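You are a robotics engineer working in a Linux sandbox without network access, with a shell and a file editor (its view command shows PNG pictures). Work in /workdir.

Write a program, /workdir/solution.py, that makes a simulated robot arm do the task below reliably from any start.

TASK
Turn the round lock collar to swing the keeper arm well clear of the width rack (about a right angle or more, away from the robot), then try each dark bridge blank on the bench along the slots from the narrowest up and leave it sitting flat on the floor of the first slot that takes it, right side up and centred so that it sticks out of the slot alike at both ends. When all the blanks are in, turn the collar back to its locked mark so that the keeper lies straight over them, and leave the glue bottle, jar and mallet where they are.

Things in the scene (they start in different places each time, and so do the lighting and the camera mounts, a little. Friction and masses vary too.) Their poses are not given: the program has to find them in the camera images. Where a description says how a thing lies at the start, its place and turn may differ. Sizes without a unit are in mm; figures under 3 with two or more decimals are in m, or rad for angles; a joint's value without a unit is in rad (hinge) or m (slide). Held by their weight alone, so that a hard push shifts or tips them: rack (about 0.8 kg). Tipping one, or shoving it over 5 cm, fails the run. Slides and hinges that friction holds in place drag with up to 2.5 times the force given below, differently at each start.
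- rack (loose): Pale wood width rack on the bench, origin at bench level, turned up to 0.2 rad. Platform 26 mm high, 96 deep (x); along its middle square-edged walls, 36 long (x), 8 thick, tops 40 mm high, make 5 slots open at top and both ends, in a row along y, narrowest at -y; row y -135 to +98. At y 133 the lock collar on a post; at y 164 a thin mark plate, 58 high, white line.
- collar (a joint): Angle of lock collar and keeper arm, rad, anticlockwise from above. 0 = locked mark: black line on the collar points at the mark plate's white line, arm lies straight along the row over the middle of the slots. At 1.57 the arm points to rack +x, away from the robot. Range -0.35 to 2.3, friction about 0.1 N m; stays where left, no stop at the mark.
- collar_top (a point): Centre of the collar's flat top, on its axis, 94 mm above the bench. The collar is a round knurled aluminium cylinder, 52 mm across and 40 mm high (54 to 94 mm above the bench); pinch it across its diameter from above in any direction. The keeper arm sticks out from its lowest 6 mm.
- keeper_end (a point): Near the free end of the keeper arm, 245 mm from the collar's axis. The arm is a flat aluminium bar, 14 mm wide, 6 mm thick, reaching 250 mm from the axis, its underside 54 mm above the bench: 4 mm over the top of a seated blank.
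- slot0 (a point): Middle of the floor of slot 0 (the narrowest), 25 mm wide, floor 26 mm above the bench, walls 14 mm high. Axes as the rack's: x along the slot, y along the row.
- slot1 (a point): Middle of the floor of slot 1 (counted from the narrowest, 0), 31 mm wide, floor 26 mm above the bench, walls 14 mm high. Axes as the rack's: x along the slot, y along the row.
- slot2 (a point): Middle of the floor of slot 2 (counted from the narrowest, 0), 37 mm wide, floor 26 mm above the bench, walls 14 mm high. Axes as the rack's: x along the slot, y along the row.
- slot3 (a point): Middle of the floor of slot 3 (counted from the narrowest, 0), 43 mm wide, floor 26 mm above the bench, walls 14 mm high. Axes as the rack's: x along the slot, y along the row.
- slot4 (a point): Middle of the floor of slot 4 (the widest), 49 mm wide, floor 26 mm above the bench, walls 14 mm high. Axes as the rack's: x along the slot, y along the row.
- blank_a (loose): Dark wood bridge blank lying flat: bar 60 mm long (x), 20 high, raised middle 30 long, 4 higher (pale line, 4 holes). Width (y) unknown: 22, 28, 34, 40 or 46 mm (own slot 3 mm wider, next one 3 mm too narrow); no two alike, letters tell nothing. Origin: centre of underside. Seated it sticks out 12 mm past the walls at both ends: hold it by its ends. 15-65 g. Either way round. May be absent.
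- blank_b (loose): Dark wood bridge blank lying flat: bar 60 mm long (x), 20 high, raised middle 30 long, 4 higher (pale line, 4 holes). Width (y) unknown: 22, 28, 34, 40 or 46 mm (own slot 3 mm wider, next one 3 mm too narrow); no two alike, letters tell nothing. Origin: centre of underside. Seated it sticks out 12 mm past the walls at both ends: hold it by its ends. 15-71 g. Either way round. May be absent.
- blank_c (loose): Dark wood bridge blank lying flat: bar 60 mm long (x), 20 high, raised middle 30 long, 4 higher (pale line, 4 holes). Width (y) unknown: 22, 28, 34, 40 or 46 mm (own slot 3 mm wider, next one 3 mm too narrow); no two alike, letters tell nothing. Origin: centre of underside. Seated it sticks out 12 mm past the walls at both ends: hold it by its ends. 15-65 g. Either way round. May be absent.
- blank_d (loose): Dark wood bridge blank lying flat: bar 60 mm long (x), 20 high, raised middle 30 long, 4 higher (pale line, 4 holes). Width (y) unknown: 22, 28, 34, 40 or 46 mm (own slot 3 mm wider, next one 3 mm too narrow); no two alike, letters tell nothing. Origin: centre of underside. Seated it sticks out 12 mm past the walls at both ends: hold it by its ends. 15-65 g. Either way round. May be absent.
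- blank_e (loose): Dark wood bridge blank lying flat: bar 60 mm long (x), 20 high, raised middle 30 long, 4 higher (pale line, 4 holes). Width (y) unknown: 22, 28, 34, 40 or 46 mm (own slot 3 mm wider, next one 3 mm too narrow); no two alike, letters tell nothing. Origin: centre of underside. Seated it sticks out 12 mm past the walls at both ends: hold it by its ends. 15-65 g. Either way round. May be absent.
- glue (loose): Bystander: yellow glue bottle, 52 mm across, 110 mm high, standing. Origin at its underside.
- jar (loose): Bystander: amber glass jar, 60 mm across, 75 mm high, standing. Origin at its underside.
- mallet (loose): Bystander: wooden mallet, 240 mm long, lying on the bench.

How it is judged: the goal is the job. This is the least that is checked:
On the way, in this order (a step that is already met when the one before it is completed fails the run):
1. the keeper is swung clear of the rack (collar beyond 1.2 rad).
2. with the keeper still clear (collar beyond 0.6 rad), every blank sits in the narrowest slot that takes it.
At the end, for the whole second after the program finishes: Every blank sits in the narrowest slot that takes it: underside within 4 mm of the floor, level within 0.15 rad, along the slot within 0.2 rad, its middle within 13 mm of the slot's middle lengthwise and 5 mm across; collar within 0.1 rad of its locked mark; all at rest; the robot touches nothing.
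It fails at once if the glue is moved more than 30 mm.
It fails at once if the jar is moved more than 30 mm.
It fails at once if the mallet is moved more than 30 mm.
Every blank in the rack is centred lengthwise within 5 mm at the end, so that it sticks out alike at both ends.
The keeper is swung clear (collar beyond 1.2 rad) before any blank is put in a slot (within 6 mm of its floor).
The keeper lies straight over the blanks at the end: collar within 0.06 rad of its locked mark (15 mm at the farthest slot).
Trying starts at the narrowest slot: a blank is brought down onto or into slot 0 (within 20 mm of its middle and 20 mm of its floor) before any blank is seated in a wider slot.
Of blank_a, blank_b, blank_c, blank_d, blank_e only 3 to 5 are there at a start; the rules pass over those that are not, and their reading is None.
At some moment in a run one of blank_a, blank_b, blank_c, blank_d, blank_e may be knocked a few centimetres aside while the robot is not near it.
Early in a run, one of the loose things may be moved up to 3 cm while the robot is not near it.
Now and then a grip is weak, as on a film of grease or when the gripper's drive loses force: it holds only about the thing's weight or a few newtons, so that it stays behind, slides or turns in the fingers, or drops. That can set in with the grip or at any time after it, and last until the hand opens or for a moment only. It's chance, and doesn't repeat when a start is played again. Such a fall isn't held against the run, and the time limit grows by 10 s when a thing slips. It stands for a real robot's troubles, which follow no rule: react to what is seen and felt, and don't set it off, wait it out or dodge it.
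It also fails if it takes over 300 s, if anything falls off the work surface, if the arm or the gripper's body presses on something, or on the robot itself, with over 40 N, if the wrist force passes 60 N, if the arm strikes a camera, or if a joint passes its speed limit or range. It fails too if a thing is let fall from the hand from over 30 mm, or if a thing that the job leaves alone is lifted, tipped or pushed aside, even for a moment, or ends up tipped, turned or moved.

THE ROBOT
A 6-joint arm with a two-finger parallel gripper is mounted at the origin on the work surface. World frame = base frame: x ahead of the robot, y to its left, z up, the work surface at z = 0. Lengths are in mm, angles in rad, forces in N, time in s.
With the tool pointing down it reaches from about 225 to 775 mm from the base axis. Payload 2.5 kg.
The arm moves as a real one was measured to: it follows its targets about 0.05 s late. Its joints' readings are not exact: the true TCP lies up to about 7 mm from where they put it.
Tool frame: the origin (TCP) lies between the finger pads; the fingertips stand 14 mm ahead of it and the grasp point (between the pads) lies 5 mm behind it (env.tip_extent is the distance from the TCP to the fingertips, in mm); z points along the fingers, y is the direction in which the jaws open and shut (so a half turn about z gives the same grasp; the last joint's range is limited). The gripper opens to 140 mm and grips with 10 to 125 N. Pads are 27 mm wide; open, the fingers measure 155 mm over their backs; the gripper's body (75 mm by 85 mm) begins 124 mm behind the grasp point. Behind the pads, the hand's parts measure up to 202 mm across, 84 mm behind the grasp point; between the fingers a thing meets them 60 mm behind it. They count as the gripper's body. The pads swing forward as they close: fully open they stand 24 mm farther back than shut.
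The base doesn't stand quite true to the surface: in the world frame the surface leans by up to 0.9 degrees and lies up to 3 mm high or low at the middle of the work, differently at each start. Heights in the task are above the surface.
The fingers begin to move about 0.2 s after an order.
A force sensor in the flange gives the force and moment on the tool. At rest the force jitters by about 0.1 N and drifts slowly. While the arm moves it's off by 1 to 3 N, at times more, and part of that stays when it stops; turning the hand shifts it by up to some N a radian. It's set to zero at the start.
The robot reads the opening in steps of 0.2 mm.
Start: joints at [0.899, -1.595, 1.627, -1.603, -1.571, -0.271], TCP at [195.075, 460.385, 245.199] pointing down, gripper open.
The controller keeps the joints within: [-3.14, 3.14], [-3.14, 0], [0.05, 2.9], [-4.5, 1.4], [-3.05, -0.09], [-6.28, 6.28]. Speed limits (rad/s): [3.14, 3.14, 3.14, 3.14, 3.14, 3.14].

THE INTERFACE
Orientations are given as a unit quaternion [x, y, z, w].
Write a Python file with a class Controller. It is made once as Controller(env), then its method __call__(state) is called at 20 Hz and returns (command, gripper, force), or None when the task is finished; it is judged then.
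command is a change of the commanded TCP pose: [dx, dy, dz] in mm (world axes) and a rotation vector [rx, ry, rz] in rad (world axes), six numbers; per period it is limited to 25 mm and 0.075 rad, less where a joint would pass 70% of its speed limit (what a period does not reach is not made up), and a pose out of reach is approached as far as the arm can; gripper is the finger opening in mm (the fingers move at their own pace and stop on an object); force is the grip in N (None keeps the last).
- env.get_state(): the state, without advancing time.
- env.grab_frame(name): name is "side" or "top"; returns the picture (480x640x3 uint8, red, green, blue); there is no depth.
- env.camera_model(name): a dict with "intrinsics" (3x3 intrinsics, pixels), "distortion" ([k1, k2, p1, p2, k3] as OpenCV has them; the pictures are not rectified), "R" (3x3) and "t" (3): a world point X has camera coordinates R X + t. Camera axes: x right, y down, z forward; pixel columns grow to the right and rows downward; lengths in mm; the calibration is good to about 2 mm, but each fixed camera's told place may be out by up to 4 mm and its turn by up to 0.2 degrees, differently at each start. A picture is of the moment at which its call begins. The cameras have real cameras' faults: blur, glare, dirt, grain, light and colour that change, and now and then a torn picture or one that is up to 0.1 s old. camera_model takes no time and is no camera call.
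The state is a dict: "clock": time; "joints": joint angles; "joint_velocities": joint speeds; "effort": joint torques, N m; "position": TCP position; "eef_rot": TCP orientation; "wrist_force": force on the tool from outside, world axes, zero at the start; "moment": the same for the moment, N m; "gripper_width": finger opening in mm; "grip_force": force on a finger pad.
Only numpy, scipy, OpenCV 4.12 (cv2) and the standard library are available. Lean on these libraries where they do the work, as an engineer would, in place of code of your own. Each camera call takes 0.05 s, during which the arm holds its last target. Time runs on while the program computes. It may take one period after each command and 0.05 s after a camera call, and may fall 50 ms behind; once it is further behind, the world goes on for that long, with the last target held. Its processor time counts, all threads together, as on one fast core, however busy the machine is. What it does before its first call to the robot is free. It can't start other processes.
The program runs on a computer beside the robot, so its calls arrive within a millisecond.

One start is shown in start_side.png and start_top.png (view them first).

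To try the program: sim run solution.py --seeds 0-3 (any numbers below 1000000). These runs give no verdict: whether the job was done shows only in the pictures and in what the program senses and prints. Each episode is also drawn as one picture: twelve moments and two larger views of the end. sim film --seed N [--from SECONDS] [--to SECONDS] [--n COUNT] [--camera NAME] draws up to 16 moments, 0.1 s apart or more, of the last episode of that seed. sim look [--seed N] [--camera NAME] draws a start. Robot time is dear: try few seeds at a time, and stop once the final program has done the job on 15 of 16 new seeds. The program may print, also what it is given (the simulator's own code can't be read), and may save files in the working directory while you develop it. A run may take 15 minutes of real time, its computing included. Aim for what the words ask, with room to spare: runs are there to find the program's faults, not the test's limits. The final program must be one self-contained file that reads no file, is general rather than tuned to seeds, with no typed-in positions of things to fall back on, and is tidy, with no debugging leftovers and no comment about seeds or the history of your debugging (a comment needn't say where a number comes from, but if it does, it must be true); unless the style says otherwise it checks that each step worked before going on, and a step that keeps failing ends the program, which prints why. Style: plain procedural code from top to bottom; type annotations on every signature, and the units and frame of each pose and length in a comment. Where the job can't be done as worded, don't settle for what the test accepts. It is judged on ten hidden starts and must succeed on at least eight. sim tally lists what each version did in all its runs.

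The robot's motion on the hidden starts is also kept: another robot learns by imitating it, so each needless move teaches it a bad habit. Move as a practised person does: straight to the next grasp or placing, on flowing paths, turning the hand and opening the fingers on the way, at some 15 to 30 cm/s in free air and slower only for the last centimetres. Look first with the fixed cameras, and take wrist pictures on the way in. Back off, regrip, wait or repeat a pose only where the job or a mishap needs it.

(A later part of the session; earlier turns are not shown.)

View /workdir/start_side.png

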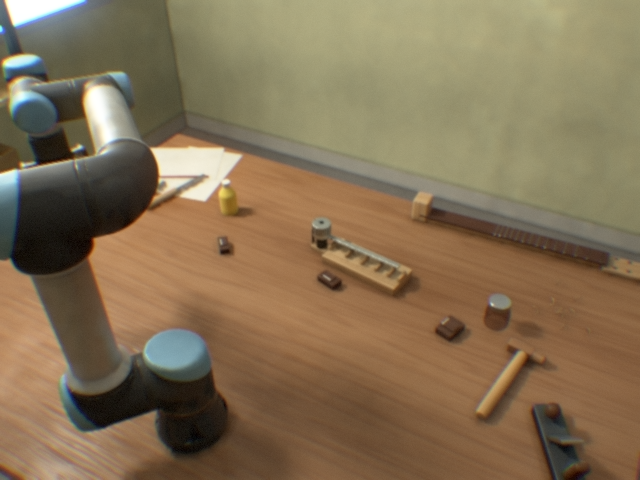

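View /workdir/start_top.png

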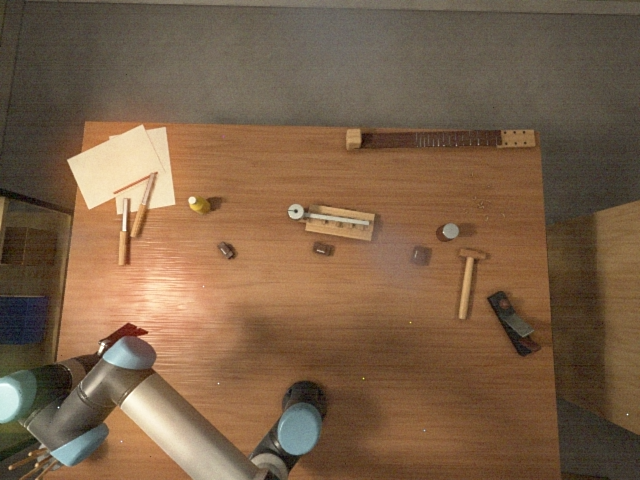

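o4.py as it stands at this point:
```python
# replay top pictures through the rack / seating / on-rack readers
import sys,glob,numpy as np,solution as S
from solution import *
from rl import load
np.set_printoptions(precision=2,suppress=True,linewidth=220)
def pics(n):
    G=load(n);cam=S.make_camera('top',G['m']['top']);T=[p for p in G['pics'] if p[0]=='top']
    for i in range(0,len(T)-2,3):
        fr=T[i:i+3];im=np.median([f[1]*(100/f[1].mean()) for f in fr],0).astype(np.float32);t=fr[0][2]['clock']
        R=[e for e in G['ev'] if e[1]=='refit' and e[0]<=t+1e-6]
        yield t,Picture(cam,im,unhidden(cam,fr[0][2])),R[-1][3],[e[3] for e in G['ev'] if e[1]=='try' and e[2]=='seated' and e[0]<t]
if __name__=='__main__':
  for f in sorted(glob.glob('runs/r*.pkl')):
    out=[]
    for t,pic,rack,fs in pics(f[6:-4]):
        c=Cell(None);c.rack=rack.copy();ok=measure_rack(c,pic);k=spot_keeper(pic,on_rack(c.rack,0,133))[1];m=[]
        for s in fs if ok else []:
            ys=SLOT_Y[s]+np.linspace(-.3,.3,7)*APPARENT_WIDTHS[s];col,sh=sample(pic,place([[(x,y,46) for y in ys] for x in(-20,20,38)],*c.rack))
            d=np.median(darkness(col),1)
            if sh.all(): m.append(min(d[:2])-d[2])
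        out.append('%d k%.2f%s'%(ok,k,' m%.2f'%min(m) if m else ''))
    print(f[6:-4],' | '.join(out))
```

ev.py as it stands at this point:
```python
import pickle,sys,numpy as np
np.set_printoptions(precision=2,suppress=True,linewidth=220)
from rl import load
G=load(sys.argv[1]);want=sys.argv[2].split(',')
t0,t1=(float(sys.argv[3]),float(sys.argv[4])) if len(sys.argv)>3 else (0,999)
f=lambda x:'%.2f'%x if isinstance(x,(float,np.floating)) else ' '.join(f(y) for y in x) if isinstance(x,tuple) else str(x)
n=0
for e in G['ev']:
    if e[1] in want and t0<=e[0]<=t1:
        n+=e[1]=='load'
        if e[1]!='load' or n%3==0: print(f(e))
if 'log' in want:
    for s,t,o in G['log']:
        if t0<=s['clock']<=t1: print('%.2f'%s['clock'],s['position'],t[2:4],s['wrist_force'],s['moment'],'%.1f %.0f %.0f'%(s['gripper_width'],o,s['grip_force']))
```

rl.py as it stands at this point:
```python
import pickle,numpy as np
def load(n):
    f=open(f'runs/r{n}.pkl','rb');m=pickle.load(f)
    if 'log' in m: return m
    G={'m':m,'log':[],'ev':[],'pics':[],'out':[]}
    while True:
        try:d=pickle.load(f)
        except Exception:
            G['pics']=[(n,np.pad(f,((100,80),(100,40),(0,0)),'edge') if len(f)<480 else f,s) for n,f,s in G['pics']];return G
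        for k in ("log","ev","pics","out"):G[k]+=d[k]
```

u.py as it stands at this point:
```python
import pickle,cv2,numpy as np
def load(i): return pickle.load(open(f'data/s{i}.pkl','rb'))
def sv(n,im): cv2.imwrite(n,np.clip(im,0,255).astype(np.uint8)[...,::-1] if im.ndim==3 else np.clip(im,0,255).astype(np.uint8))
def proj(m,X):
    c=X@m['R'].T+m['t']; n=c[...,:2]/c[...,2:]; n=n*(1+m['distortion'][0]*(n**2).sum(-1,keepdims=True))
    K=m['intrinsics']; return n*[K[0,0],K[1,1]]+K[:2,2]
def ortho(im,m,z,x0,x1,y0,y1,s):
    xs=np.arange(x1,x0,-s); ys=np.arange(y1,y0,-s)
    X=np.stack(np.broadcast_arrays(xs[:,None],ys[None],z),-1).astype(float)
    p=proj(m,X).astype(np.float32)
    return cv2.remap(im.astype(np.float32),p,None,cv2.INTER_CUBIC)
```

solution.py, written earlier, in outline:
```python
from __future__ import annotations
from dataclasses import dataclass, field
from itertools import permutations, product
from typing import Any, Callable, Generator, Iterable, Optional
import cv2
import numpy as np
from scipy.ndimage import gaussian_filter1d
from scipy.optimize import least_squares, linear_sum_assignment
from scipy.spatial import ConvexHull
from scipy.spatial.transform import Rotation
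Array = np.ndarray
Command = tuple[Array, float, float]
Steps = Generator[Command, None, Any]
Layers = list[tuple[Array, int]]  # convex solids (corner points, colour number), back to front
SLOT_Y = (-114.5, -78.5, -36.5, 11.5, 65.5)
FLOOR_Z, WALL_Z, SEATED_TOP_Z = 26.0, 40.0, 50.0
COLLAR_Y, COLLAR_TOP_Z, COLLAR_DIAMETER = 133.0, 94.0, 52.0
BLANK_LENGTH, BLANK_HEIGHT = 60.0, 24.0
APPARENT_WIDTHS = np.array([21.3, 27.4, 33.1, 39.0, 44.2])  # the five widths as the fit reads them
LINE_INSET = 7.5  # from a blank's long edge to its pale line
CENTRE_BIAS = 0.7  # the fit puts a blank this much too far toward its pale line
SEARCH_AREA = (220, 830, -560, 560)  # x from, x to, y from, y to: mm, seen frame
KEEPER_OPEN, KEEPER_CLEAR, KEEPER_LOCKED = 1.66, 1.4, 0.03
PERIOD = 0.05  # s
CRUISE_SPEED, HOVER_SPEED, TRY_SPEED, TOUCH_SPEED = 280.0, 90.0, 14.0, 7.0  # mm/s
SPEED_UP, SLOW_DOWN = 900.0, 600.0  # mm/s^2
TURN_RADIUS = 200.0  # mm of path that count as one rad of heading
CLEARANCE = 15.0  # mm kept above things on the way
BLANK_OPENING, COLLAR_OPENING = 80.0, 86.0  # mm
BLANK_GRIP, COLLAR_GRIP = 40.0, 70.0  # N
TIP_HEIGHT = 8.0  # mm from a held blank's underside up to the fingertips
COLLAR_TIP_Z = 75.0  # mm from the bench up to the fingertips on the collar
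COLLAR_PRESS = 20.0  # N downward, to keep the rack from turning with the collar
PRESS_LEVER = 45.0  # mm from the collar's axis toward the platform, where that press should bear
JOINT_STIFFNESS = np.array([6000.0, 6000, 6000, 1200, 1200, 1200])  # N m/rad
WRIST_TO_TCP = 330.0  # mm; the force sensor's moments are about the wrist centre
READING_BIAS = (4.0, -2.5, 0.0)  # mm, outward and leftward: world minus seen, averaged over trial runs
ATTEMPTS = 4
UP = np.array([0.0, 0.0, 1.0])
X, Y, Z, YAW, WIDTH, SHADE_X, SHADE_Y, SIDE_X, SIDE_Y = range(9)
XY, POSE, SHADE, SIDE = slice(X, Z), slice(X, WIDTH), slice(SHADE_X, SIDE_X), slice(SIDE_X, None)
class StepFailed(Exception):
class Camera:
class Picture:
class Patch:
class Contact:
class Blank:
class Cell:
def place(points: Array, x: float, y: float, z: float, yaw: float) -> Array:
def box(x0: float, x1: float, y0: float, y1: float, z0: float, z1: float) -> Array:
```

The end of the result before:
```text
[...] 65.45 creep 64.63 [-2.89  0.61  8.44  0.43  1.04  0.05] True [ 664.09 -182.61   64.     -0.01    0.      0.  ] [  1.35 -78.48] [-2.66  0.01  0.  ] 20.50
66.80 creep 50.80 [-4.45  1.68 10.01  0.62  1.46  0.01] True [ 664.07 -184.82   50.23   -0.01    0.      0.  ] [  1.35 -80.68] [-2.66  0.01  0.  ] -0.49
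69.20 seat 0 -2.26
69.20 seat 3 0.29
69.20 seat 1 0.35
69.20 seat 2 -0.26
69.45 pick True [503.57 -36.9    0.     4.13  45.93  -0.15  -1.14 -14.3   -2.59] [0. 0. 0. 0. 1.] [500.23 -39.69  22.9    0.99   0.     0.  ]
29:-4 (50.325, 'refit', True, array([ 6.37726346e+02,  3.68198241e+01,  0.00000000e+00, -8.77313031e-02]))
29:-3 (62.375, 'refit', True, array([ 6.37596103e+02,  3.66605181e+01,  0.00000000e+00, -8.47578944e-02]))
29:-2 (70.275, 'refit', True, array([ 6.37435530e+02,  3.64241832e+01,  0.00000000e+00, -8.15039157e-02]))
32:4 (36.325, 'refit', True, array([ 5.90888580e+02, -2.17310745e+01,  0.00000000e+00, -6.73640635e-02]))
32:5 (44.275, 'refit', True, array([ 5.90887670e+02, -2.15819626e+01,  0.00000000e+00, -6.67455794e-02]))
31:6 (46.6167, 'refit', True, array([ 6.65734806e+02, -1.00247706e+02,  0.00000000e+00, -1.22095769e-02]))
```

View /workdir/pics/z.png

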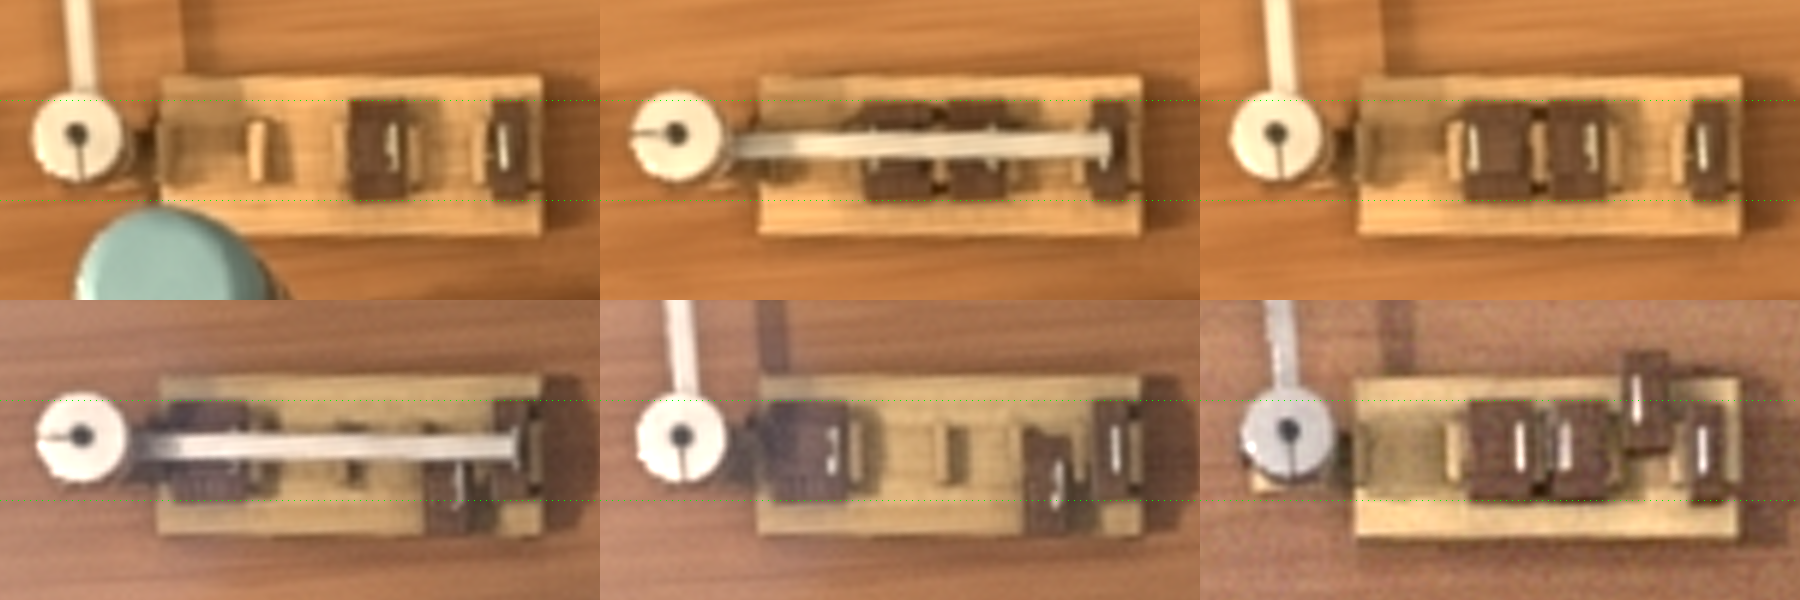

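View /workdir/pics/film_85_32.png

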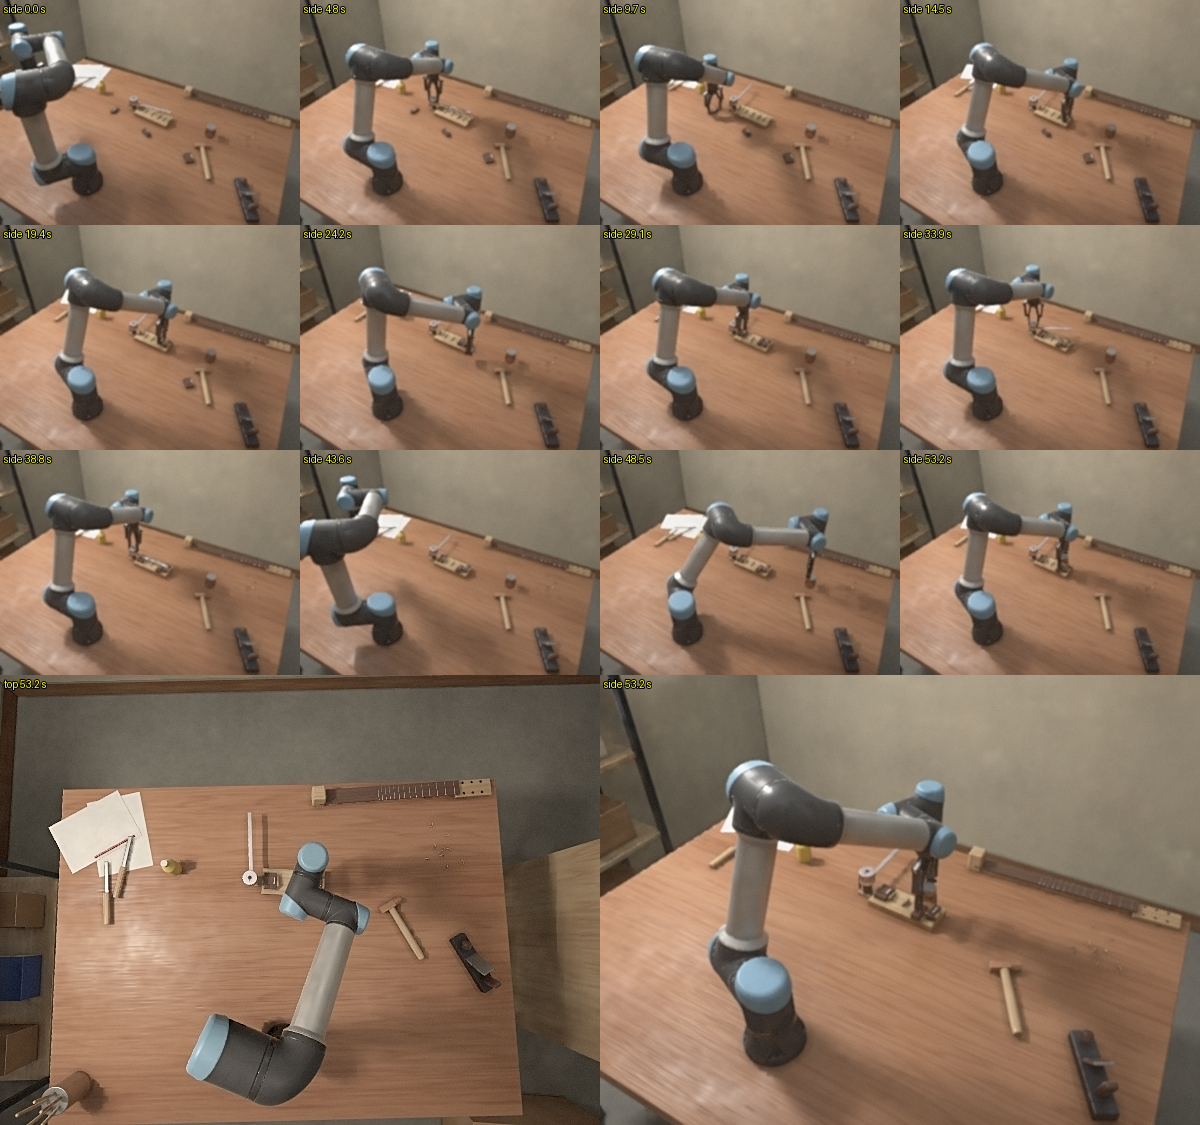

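```bash
cd /workdir && export OMP_NUM_THREADS=1 OPENBLAS_NUM_THREADS=1; python3 o11.py | tail -32; python3 - <<'E'
import glob,numpy as np
from solution import *
from o4 import pics
np.set_printoptions(precision=3,suppress=True,linewidth=200)
R=[]
for f in sorted(glob.glob('runs/r*.pkl')):
  for t,pic,rack,fs in pics(f[6:-4]):
    c=Cell(None);c.rack=rack.copy()
    if not measure_rack(c,pic): continue
    pc=platform_colours(c,pic)
    for s in range(5):
        ys=SLOT_Y[s]+np.linspace(-.3,.3,7)*APPARENT_WIDTHS[s];col,sh=sample(pic,place([[(x,y,46) for y in ys] for x in(-24,-21,-18,18,21,24)],*c.rack))
        if not sh.all(): continue
        m=col.reshape(2,-1,3).mean(1);R.append((int(f[6:-4]),t,s,s in fs,*(np.median(yellowness(pc))-yellowness(m)),*(darkness(m)-np.median(darkness(pc)))))
R=np.array(R);F=R[R[:,3]==1];E=R[R[:,3]==0]
print(F[np.argsort(F[:,4:6].min(1))[:22]]);print(E[np.argsort(-E[:,4:6].min(1))[:10]]);print(E[np.argsort(-E[:,6:].min(1))[:8]]);print(np.percentile(F[:,6:].min(1),[2,5,50]))
E
for a in "29 13.7 14.4" "29 33.4 34.1" "35 25.8 26.5" "31 39.4 40"; do set -- $a; python3 ev.py $1 log $2 $3 | cut -c1-130; echo; done
```

```text
18 13 5 5  [ok [ 565. -133.] w29 [1] m0.34 d0.73 l1.04]
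19 0 4 4 
19 34 2 2 
20 0 6 5  [NO [638. 561.] w29 [] m0.60 d0.80 l-0.15]
21 0 3 3 
22 0 6 5  [ok [551. 248.] w18 [0] m0.14 d0.72 l0.94] [NO [282. 307.] w23 [] m0.74 d1.04 l-0.14]
22 23 4 4  [ok [464. 165.] w44 [3] m0.16 d0.65 l0.91]
22 38 6 4  [NO [389. 343.] w8 [] m0.46 d1.10 l-0.10] [NO [357. 336.] w36 [] m0.37 d1.05 l0.17]
23 0 5 5 
23 38 2 2 
24 0 5 5 
25 0 3 3 
26 0 4 4 
27 0 3 3 
28 0 5 5 
29 0 3 3 
29 22 3 3 
29 40 2 2 
30 0 4 4 
31 0 5 5 
31 47 1 1 
31 57 1 1 
32 0 4 3  [NO [ 622. -421.] w58 [] m0.50 d0.97 l0.35]
32 44 1 0  [NO [ 621. -421.] w58 [] m0.52 d0.97 l0.34]
33 0 4 4  [ok [ 351. -366.] w42 [3] m0.12 d0.65 l0.82]
34 0 5 5 
35 0 3 3 
35 33 1 1 
5 0 5 5 
5 45 0 0 
7 0 4 4 
[(np.float64(-1.4), np.float64(1.6)), (np.float64(0.4), np.float64(1.4)), (np.float64(-0.6), np.float64(1.4)), (np.float64(-0.4), np.float64(1.8)), (np.float64(0.2), np.float64(1.1))] [0.13 0.19 0.34] 2.1333660407608694
[[32.    44.275  1.     1.     0.071 -0.019  0.485  0.061]
 [32.    50.817  1.     1.     0.074 -0.015  0.49   0.041]
 [32.    36.325  1.     1.     0.079 -0.015  0.484  0.081]
 [31.    46.617  1.     1.    -0.011  0.078  0.285  0.461]
 [17.    54.425  0.     1.     0.065 -0.01   0.61  -0.001]
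 [17.    70.05   0.     1.    -0.006 -0.008  0.002 -0.01 ]
 [31.    57.1    1.     1.    -0.008  0.081  0.353  0.462]
 [17.    66.575  0.     1.    -0.007 -0.007  0.003  0.013]
 [17.    46.125  0.     1.     0.063 -0.006  0.793  0.001]
 [12.    17.35   0.     1.    -0.004  0.057  0.205  0.624]
 [29.    62.375  0.     1.     0.045  0.024  0.695  0.746]
 [29.    70.275  0.     1.     0.047  0.027  0.675  0.715]
 [29.    50.325  0.     1.     0.048  0.028  0.718  0.739]
 [29.    40.358  0.     1.     0.048  0.028  0.728  0.756]
 [29.    78.325  0.     1.     0.046  0.029  0.696  0.744]
 [29.    62.375  2.     1.     0.052  0.032  0.745  0.841]
 [29.    78.325  2.     1.     0.051  0.036  0.759  0.826]
 [24.    17.358  0.     1.     0.079  0.037  0.936  0.924]
 [29.    50.325  2.     1.     0.052  0.037  0.749  0.797]
 [29.    70.275  2.     1.     0.049  0.038  0.726  0.776]
 [14.    40.75   0.     1.     0.051  0.042  0.658  0.61 ]
 [ 7.    41.75   0.     1.     0.077  0.042  0.697  0.611]]
[[ 5.    45.15   4.     0.     0.098  0.067  0.689  0.506]
 [11.    11.6    4.     0.     0.075  0.043  0.22   0.133]
 [11.    24.3    4.     0.     0.073  0.03   0.255  0.1  ]
 [11.    37.55   4.     0.     0.062  0.028  0.169  0.095]
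 [32.    10.325  4.     0.     0.037  0.024  0.096  0.05 ]
 [32.    16.675  4.     0.     0.024  0.047  0.037  0.307]
 [32.    22.675  4.     0.     0.023  0.043 -0.008  0.198]
 [11.    30.2    4.     0.     0.045  0.022  0.215  0.123]
 [11.    18.25   4.     0.     0.039  0.021  0.326  0.2  ]
 [11.     0.     4.     0.     0.041  0.02   0.311  0.174]]
[[ 5.    45.15   4.     0.     0.098  0.067  0.689  0.506]
 [20.     0.     4.     0.    -0.002 -0.013  0.384  0.355]
 [20.    26.367  0.     0.    -0.002 -0.012  0.336  0.342]
 [20.    26.367  4.     0.    -0.011 -0.015  0.366  0.323]
 [31.    53.1    4.     0.    -0.022 -0.013  0.335  0.302]
 [20.    11.617  4.     0.    -0.008 -0.018  0.359  0.285]
 [31.    64.     4.     0.    -0.015 -0.016  0.333  0.284]
 [31.     0.     4.     0.    -0.016 -0.008  0.375  0.276]]
[0.188 0.443 0.629]
13.72 [633.18 -80.38  71.27] [69.63 -0.09] [-1.47  1.   -0.35] [-0.03 -0.02  0.02] 59.2 44 16
13.77 [633.17 -80.39  70.06] [68.93 -0.09] [-1.27  1.   -0.17] [-0.02 -0.02  0.03] 59.2 44 16
13.82 [633.23 -80.42  69.38] [68.23 -0.09] [-1.36  1.25 -0.05] [-0.03 -0.02  0.03] 59.2 44 16
13.87 [633.28 -80.42  68.76] [67.53 -0.09] [-1.27  0.95 -0.21] [-0.04 -0.03  0.03] 59.2 44 16
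13.92 [633.29 -80.44  68.09] [66.83 -0.09] [-1.22  1.12 -0.12] [-0.03 -0.03  0.02] 59.2 44 16
13.97 [633.3  -80.43  67.42] [66.13 -0.09] [-1.    1.09  0.16] [-0.03 -0.02  0.01] 59.2 44 16
14.02 [633.3  -80.43  66.72] [65.43 -0.09] [-1.    1.22  0.15] [-0.02 -0.03  0.02] 59.2 44 16
14.07 [633.3  -80.44  66.03] [64.73 -0.09] [-1.06  1.07 -0.07] [-0.04 -0.02  0.02] 59.2 44 16
14.12 [633.3  -80.44  65.32] [64.03 -0.09] [-1.19  0.83 -0.19] [-0.04 -0.03  0.01] 59.2 44 16
14.17 [633.3  -80.43  64.62] [63.33 -0.09] [-1.23  0.86  0.1 ] [-0.03 -0.02  0.03] 59.2 44 16
14.22 [633.3  -80.48  63.97] [62.63 -0.09] [-1.79  0.59  1.23] [-0.11  0.16  0.02] 59.2 44 16
14.27 [633.32 -80.51  63.31] [61.93 -0.09] [-1.56  0.71  1.15] [-0.14  0.17  0.03] 59.2 44 16
14.32 [633.32 -80.52  62.62] [63.69 -0.09] [-1.79  0.75  1.37] [-0.14  0.18  0.03] 59.2 44 16
14.37 [633.16 -80.54  62.38] [67.59 -0.08] [-1.01  0.77 -0.71] [-0.03 -0.06  0.02] 59.2 44 16

33.41 [634.1  -44.04  82.39] [73.59 -0.09] [-0.78  0.98  1.04] [-0.03 -0.15  0.02] 59.4 44 11
33.46 [635.82 -44.05  77.63] [70.68 -0.09] [-1.22  1.45  0.12] [-0.03 -0.12  0.02] 59.4 44 11
33.51 [636.32 -44.01  73.3 ] [69.2  -0.09] [-1.38  0.76 -0.59] [-0.02 -0.05  0.02] 59.4 44 11
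33.56 [636.42 -43.97  70.3 ] [68.5  -0.09] [-1.24  1.14 -0.76] [-0.03 -0.03  0.01] 59.4 44 11
33.61 [636.5  -43.98  68.79] [67.8  -0.09] [-1.18  1.82 -0.62] [-0.03 -0.03  0.02] 59.4 44 11
33.66 [636.59 -44.02  68.11] [67.1  -0.09] [-1.09  1.55 -0.16] [-0.03 -0.03  0.01] 59.4 44 11
33.71 [636.66 -44.03  67.55] [66.4  -0.09] [-1.22  1.53 -0.44] [-0.04 -0.04  0.01] 59.4 44 11
33.76 [636.69 -44.02  66.93] [65.7  -0.09] [-1.3   1.4  -0.19] [-0.03 -0.02  0.02] 59.4 44 11
33.81 [636.7  -44.04  66.26] [65.   -0.09] [-1.46  1.4  -0.22] [-0.03 -0.02  0.03] 59.4 44 11
33.86 [636.7  -44.03  65.57] [64.3  -0.09] [-1.48  1.06 -0.05] [-0.02 -0.03  0.03] 59.4 44 11
33.91 [636.73 -44.06  64.92] [63.6  -0.09] [-1.84  1.35  1.9 ] [-0.01  0.17  0.02] 59.4 44 11
33.96 [636.73 -44.06  64.27] [62.9  -0.09] [-1.62  1.18  1.61] [-0.01  0.19  0.02] 59.4 44 11
34.01 [636.72 -44.06  63.59] [64.7  -0.09] [-1.56  1.38  1.59] [-0.01  0.19  0.03] 59.4 44 11
34.06 [636.59 -44.01  63.35] [68.61 -0.09] [-1.18  1.09 -1.03] [-0.02 -0.04  0.02] 59.4 44 11

25.82 [656.21 -98.13  72.9 ] [68.83  0.17] [ 1.39  0.03 -1.31] [-0.   -0.06 -0.01] 57.9 44 41
25.88 [656.23 -98.08  70.01] [68.13  0.17] [ 0.67  0.41 -1.16] [ 0.   -0.05 -0.01] 57.9 44 41
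25.93 [656.22 -98.07  68.46] [67.43  0.17] [ 0.79  0.33 -1.31] [-0.01 -0.05 -0.01] 57.9 44 41
25.98 [656.3  -98.1   67.76] [66.73  0.17] [ 0.52  0.36 -0.27] [-0.01 -0.05 -0.02] 57.9 44 41
26.02 [656.37 -98.13  67.19] [66.03  0.17] [ 0.85  0.1  -0.11] [-0.02 -0.05 -0.01] 57.9 44 41
26.07 [656.39 -98.14  66.56] [65.33  0.17] [0.96 0.14 0.06] [-0.01 -0.05 -0.01] 57.9 44 41
26.12 [656.4  -98.15  65.89] [64.63  0.17] [ 1.17  0.17 -0.11] [-0.01 -0.06 -0.02] 57.9 44 41
26.18 [656.4  -98.14  65.2 ] [63.93  0.17] [0.82 0.28 0.01] [-0.   -0.06 -0.01] 57.9 44 41
26.23 [656.42 -98.15  64.51] [63.93  0.17] [0.57 0.18 2.41] [-0.01  0.03 -0.  ] 57.9 44 41
26.27 [656.5  -98.23  64.15] [63.23  0.17] [ 2.32 -1.14 -1.  ] [-0.55 -0.53 -0.03] 57.9 44 40
26.32 [656.54 -98.37  63.83] [62.53  0.17] [ 1.09 -1.03  0.64] [-0.45 -0.15 -0.  ] 57.9 44 41
26.38 [656.52 -98.39  63.26] [61.83  0.17] [ 1.23 -1.15  0.41] [-0.48 -0.15 -0.  ] 57.9 44 41
26.43 [656.49 -98.39  62.55] [63.62  0.17] [ 1.1  -1.08  0.5 ] [-0.48 -0.15 -0.  ] 57.9 44 41
26.48 [656.36 -98.38  62.3 ] [67.53  0.17] [ 1.99 -1.42 -2.32] [-0.63 -0.43  0.01] 57.9 44 40

39.42 [664.84 -37.82  71.05] [69.38 -0.01] [-1.15  0.52 -0.95] [-0.03 -0.   -0.03] 57.9 44 40
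39.47 [664.88 -37.82  69.67] [68.68 -0.01] [-0.74  0.29 -1.02] [-0.02 -0.   -0.01] 57.9 44 40
39.52 [664.95 -37.83  68.97] [67.98 -0.01] [-0.73  0.29 -0.3 ] [-0.02 -0.02 -0.02] 57.9 44 40
39.57 [665.02 -37.84  68.4 ] [67.28 -0.01] [-0.81  0.22  0.02] [-0.03 -0.01 -0.02] 57.9 44 40
39.62 [665.05 -37.86  67.76] [66.58 -0.01] [-1.    0.2   0.08] [-0.03  0.   -0.02] 57.9 44 40
39.67 [665.06 -37.85  67.09] [65.88 -0.01] [-1.12  0.38 -0.38] [-0.02 -0.01 -0.02] 57.9 44 40
39.72 [665.06 -37.85  66.41] [65.18 -0.01] [-1.12  0.3  -0.46] [-0.03 -0.01 -0.02] 57.9 44 40
39.77 [665.07 -37.84  65.72] [65.18 -0.01] [-1.84  0.46  2.26] [ 0.08  0.14 -0.02] 57.9 44 40
39.82 [665.14 -37.82  65.4 ] [64.48 -0.01] [-0.43 -0.04  0.4 ] [ 0.06 -0.13 -0.02] 57.9 44 40
39.87 [665.12 -37.65  64.99] [63.78 -0.01] [-0.96  1.97  0.63] [ 0.49 -0.02 -0.03] 57.9 44 40
39.92 [665.14 -37.63  64.41] [65.61 -0.01] [-1.2   1.66  0.28] [ 0.48 -0.02 -0.04] 57.9 44 40
39.97 [664.96 -37.6   64.13] [69.65 -0.01] [-1.03  1.04 -2.08] [ 0.31 -0.14 -0.03] 57.9 44 40
```

```bash
cd /workdir && export OMP_NUM_THREADS=1 OPENBLAS_NUM_THREADS=1; python3 - <<'E'
import glob,numpy as np,solution as S
from solution import *
from o4 import pics
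from rl import load
from u import sv
np.set_printoptions(precision=2,suppress=True,linewidth=200)
o=[]
for f in sorted(glob.glob('runs/r*.pkl')):
    t,top,rack,fs=next(pics(f[6:-4]))
    step=3.;view,points=plan_view(top,75,step);half=15
    st=(np.hypot(*np.mgrid[-half:half+1,-half:half+1])*step<30).astype(np.float32)
    sc=cv2.matchTemplate(metalness(view),st,cv2.TM_CCOEFF_NORMED);pk=peaks(sc,8,.3,6);P=points[half:,half:][pk][:,:2]
    r=[(p,s) for p,s in zip(P,sc[pk]) if not over_rack(rack,p,80)]
    print(f[6:-4],[(p.tolist(),round(float(s),2)) for p,s in r[:3]])
    c=Cell(None);c.rack=rack;find_bystanders(c,top);im=top.image.copy()*1.2
    for b in c.bystanders: cv2.circle(im,tuple(project(top.camera,np.array([*b[:2],min(b[3],75) if b[3]<100 else 50])).astype(int)),14,(0,255,0) if b[3]>100 else (0,0,255))
    o.append(im[140:320,120:540])
o+=[o[0]*0]*3
sv('pics/z.png',np.vstack([np.hstack(o[i:i+4]) for i in range(0,len(o)-3,4)]))
E
```

View /workdir/pics/z.png

```text
10 [([622.0, -398.0], 0.89), ([379.0, 502.0], 0.56), ([556.0, 340.0], 0.55)]
11 [([667.0, -401.0], 0.91), ([412.0, 358.0], 0.8), ([415.0, -341.0], 0.72)]
12 [([655.0, -401.0], 0.87), ([679.0, 490.0], 0.5), ([583.0, -215.0], 0.48)]
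13 [([637.0, -386.0], 0.9), ([685.0, 493.0], 0.47), ([730.0, 493.0], 0.44)]
14 [([658.0, -377.0], 0.87), ([490.0, 124.0], 0.52), ([676.0, 499.0], 0.48)]
15 [([634.0, -404.0], 0.88), ([397.0, -71.0], 0.52), ([679.0, 493.0], 0.5)]
16 [([694.0, -341.0], 0.86), ([679.0, 484.0], 0.5), ([397.0, -131.0], 0.5)]
17 [([625.0, -353.0], 0.88), ([676.0, 496.0], 0.5), ([307.0, -404.0], 0.46)]
18 [([697.0, -332.0], 0.86), ([400.0, -101.0], 0.52), ([682.0, 493.0], 0.51)]
19 [([697.0, -323.0], 0.86), ([310.0, 7.0], 0.51), ([679.0, 505.0], 0.51)]
20 [([640.0, -374.0], 0.89), ([526.0, 208.0], 0.56), ([301.0, -404.0], 0.52)]
21 [([619.0, -386.0], 0.85), ([763.0, 307.0], 0.51), ([685.0, 496.0], 0.51)]
22 [([640.0, -377.0], 0.9), ([295.0, -335.0], 0.59), ([358.0, 55.0], 0.57)]
23 [([616.0, -344.0], 0.88), ([373.0, 502.0], 0.62), ([361.0, 172.0], 0.53)]
24 [([610.0, -380.0], 0.86), ([328.0, 433.0], 0.6), ([376.0, 514.0], 0.54)]
25 [([655.0, -428.0], 0.87), ([676.0, 487.0], 0.51), ([718.0, 493.0], 0.47)]
26 [([619.0, -344.0], 0.89), ([397.0, -122.0], 0.52), ([529.0, 244.0], 0.5)]
27 [([691.0, -389.0], 0.89), ([361.0, 298.0], 0.52), ([682.0, 487.0], 0.52)]
28 [([631.0, -338.0], 0.92), ([499.0, 157.0], 0.67), ([649.0, 214.0], 0.57)]
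29 [([622.0, -386.0], 0.9), ([379.0, 502.0], 0.58), ([322.0, -344.0], 0.54)]
30 [([670.0, -410.0], 0.87), ([322.0, -263.0], 0.56), ([757.0, 166.0], 0.53)]
31 [([643.0, -374.0], 0.89), ([685.0, 493.0], 0.53), ([706.0, 115.0], 0.48)]
32 [([613.0, -407.0], 0.9), ([658.0, 343.0], 0.63), ([523.0, 181.0], 0.61)]
33 [([649.0, -407.0], 0.84), ([286.0, 505.0], 0.67), ([463.0, 475.0], 0.59)]
34 [([655.0, -344.0], 0.85), ([319.0, -314.0], 0.54), ([676.0, 496.0], 0.48)]
35 [([592.0, -380.0], 0.87), ([682.0, 502.0], 0.53), ([727.0, 499.0], 0.48)]
5 [([652.0, -356.0], 0.89), ([646.0, 202.0], 0.53), ([682.0, 490.0], 0.49)]
7 [([667.0, -386.0], 0.87), ([676.0, 487.0], 0.51), ([292.0, -26.0], 0.49)]
```

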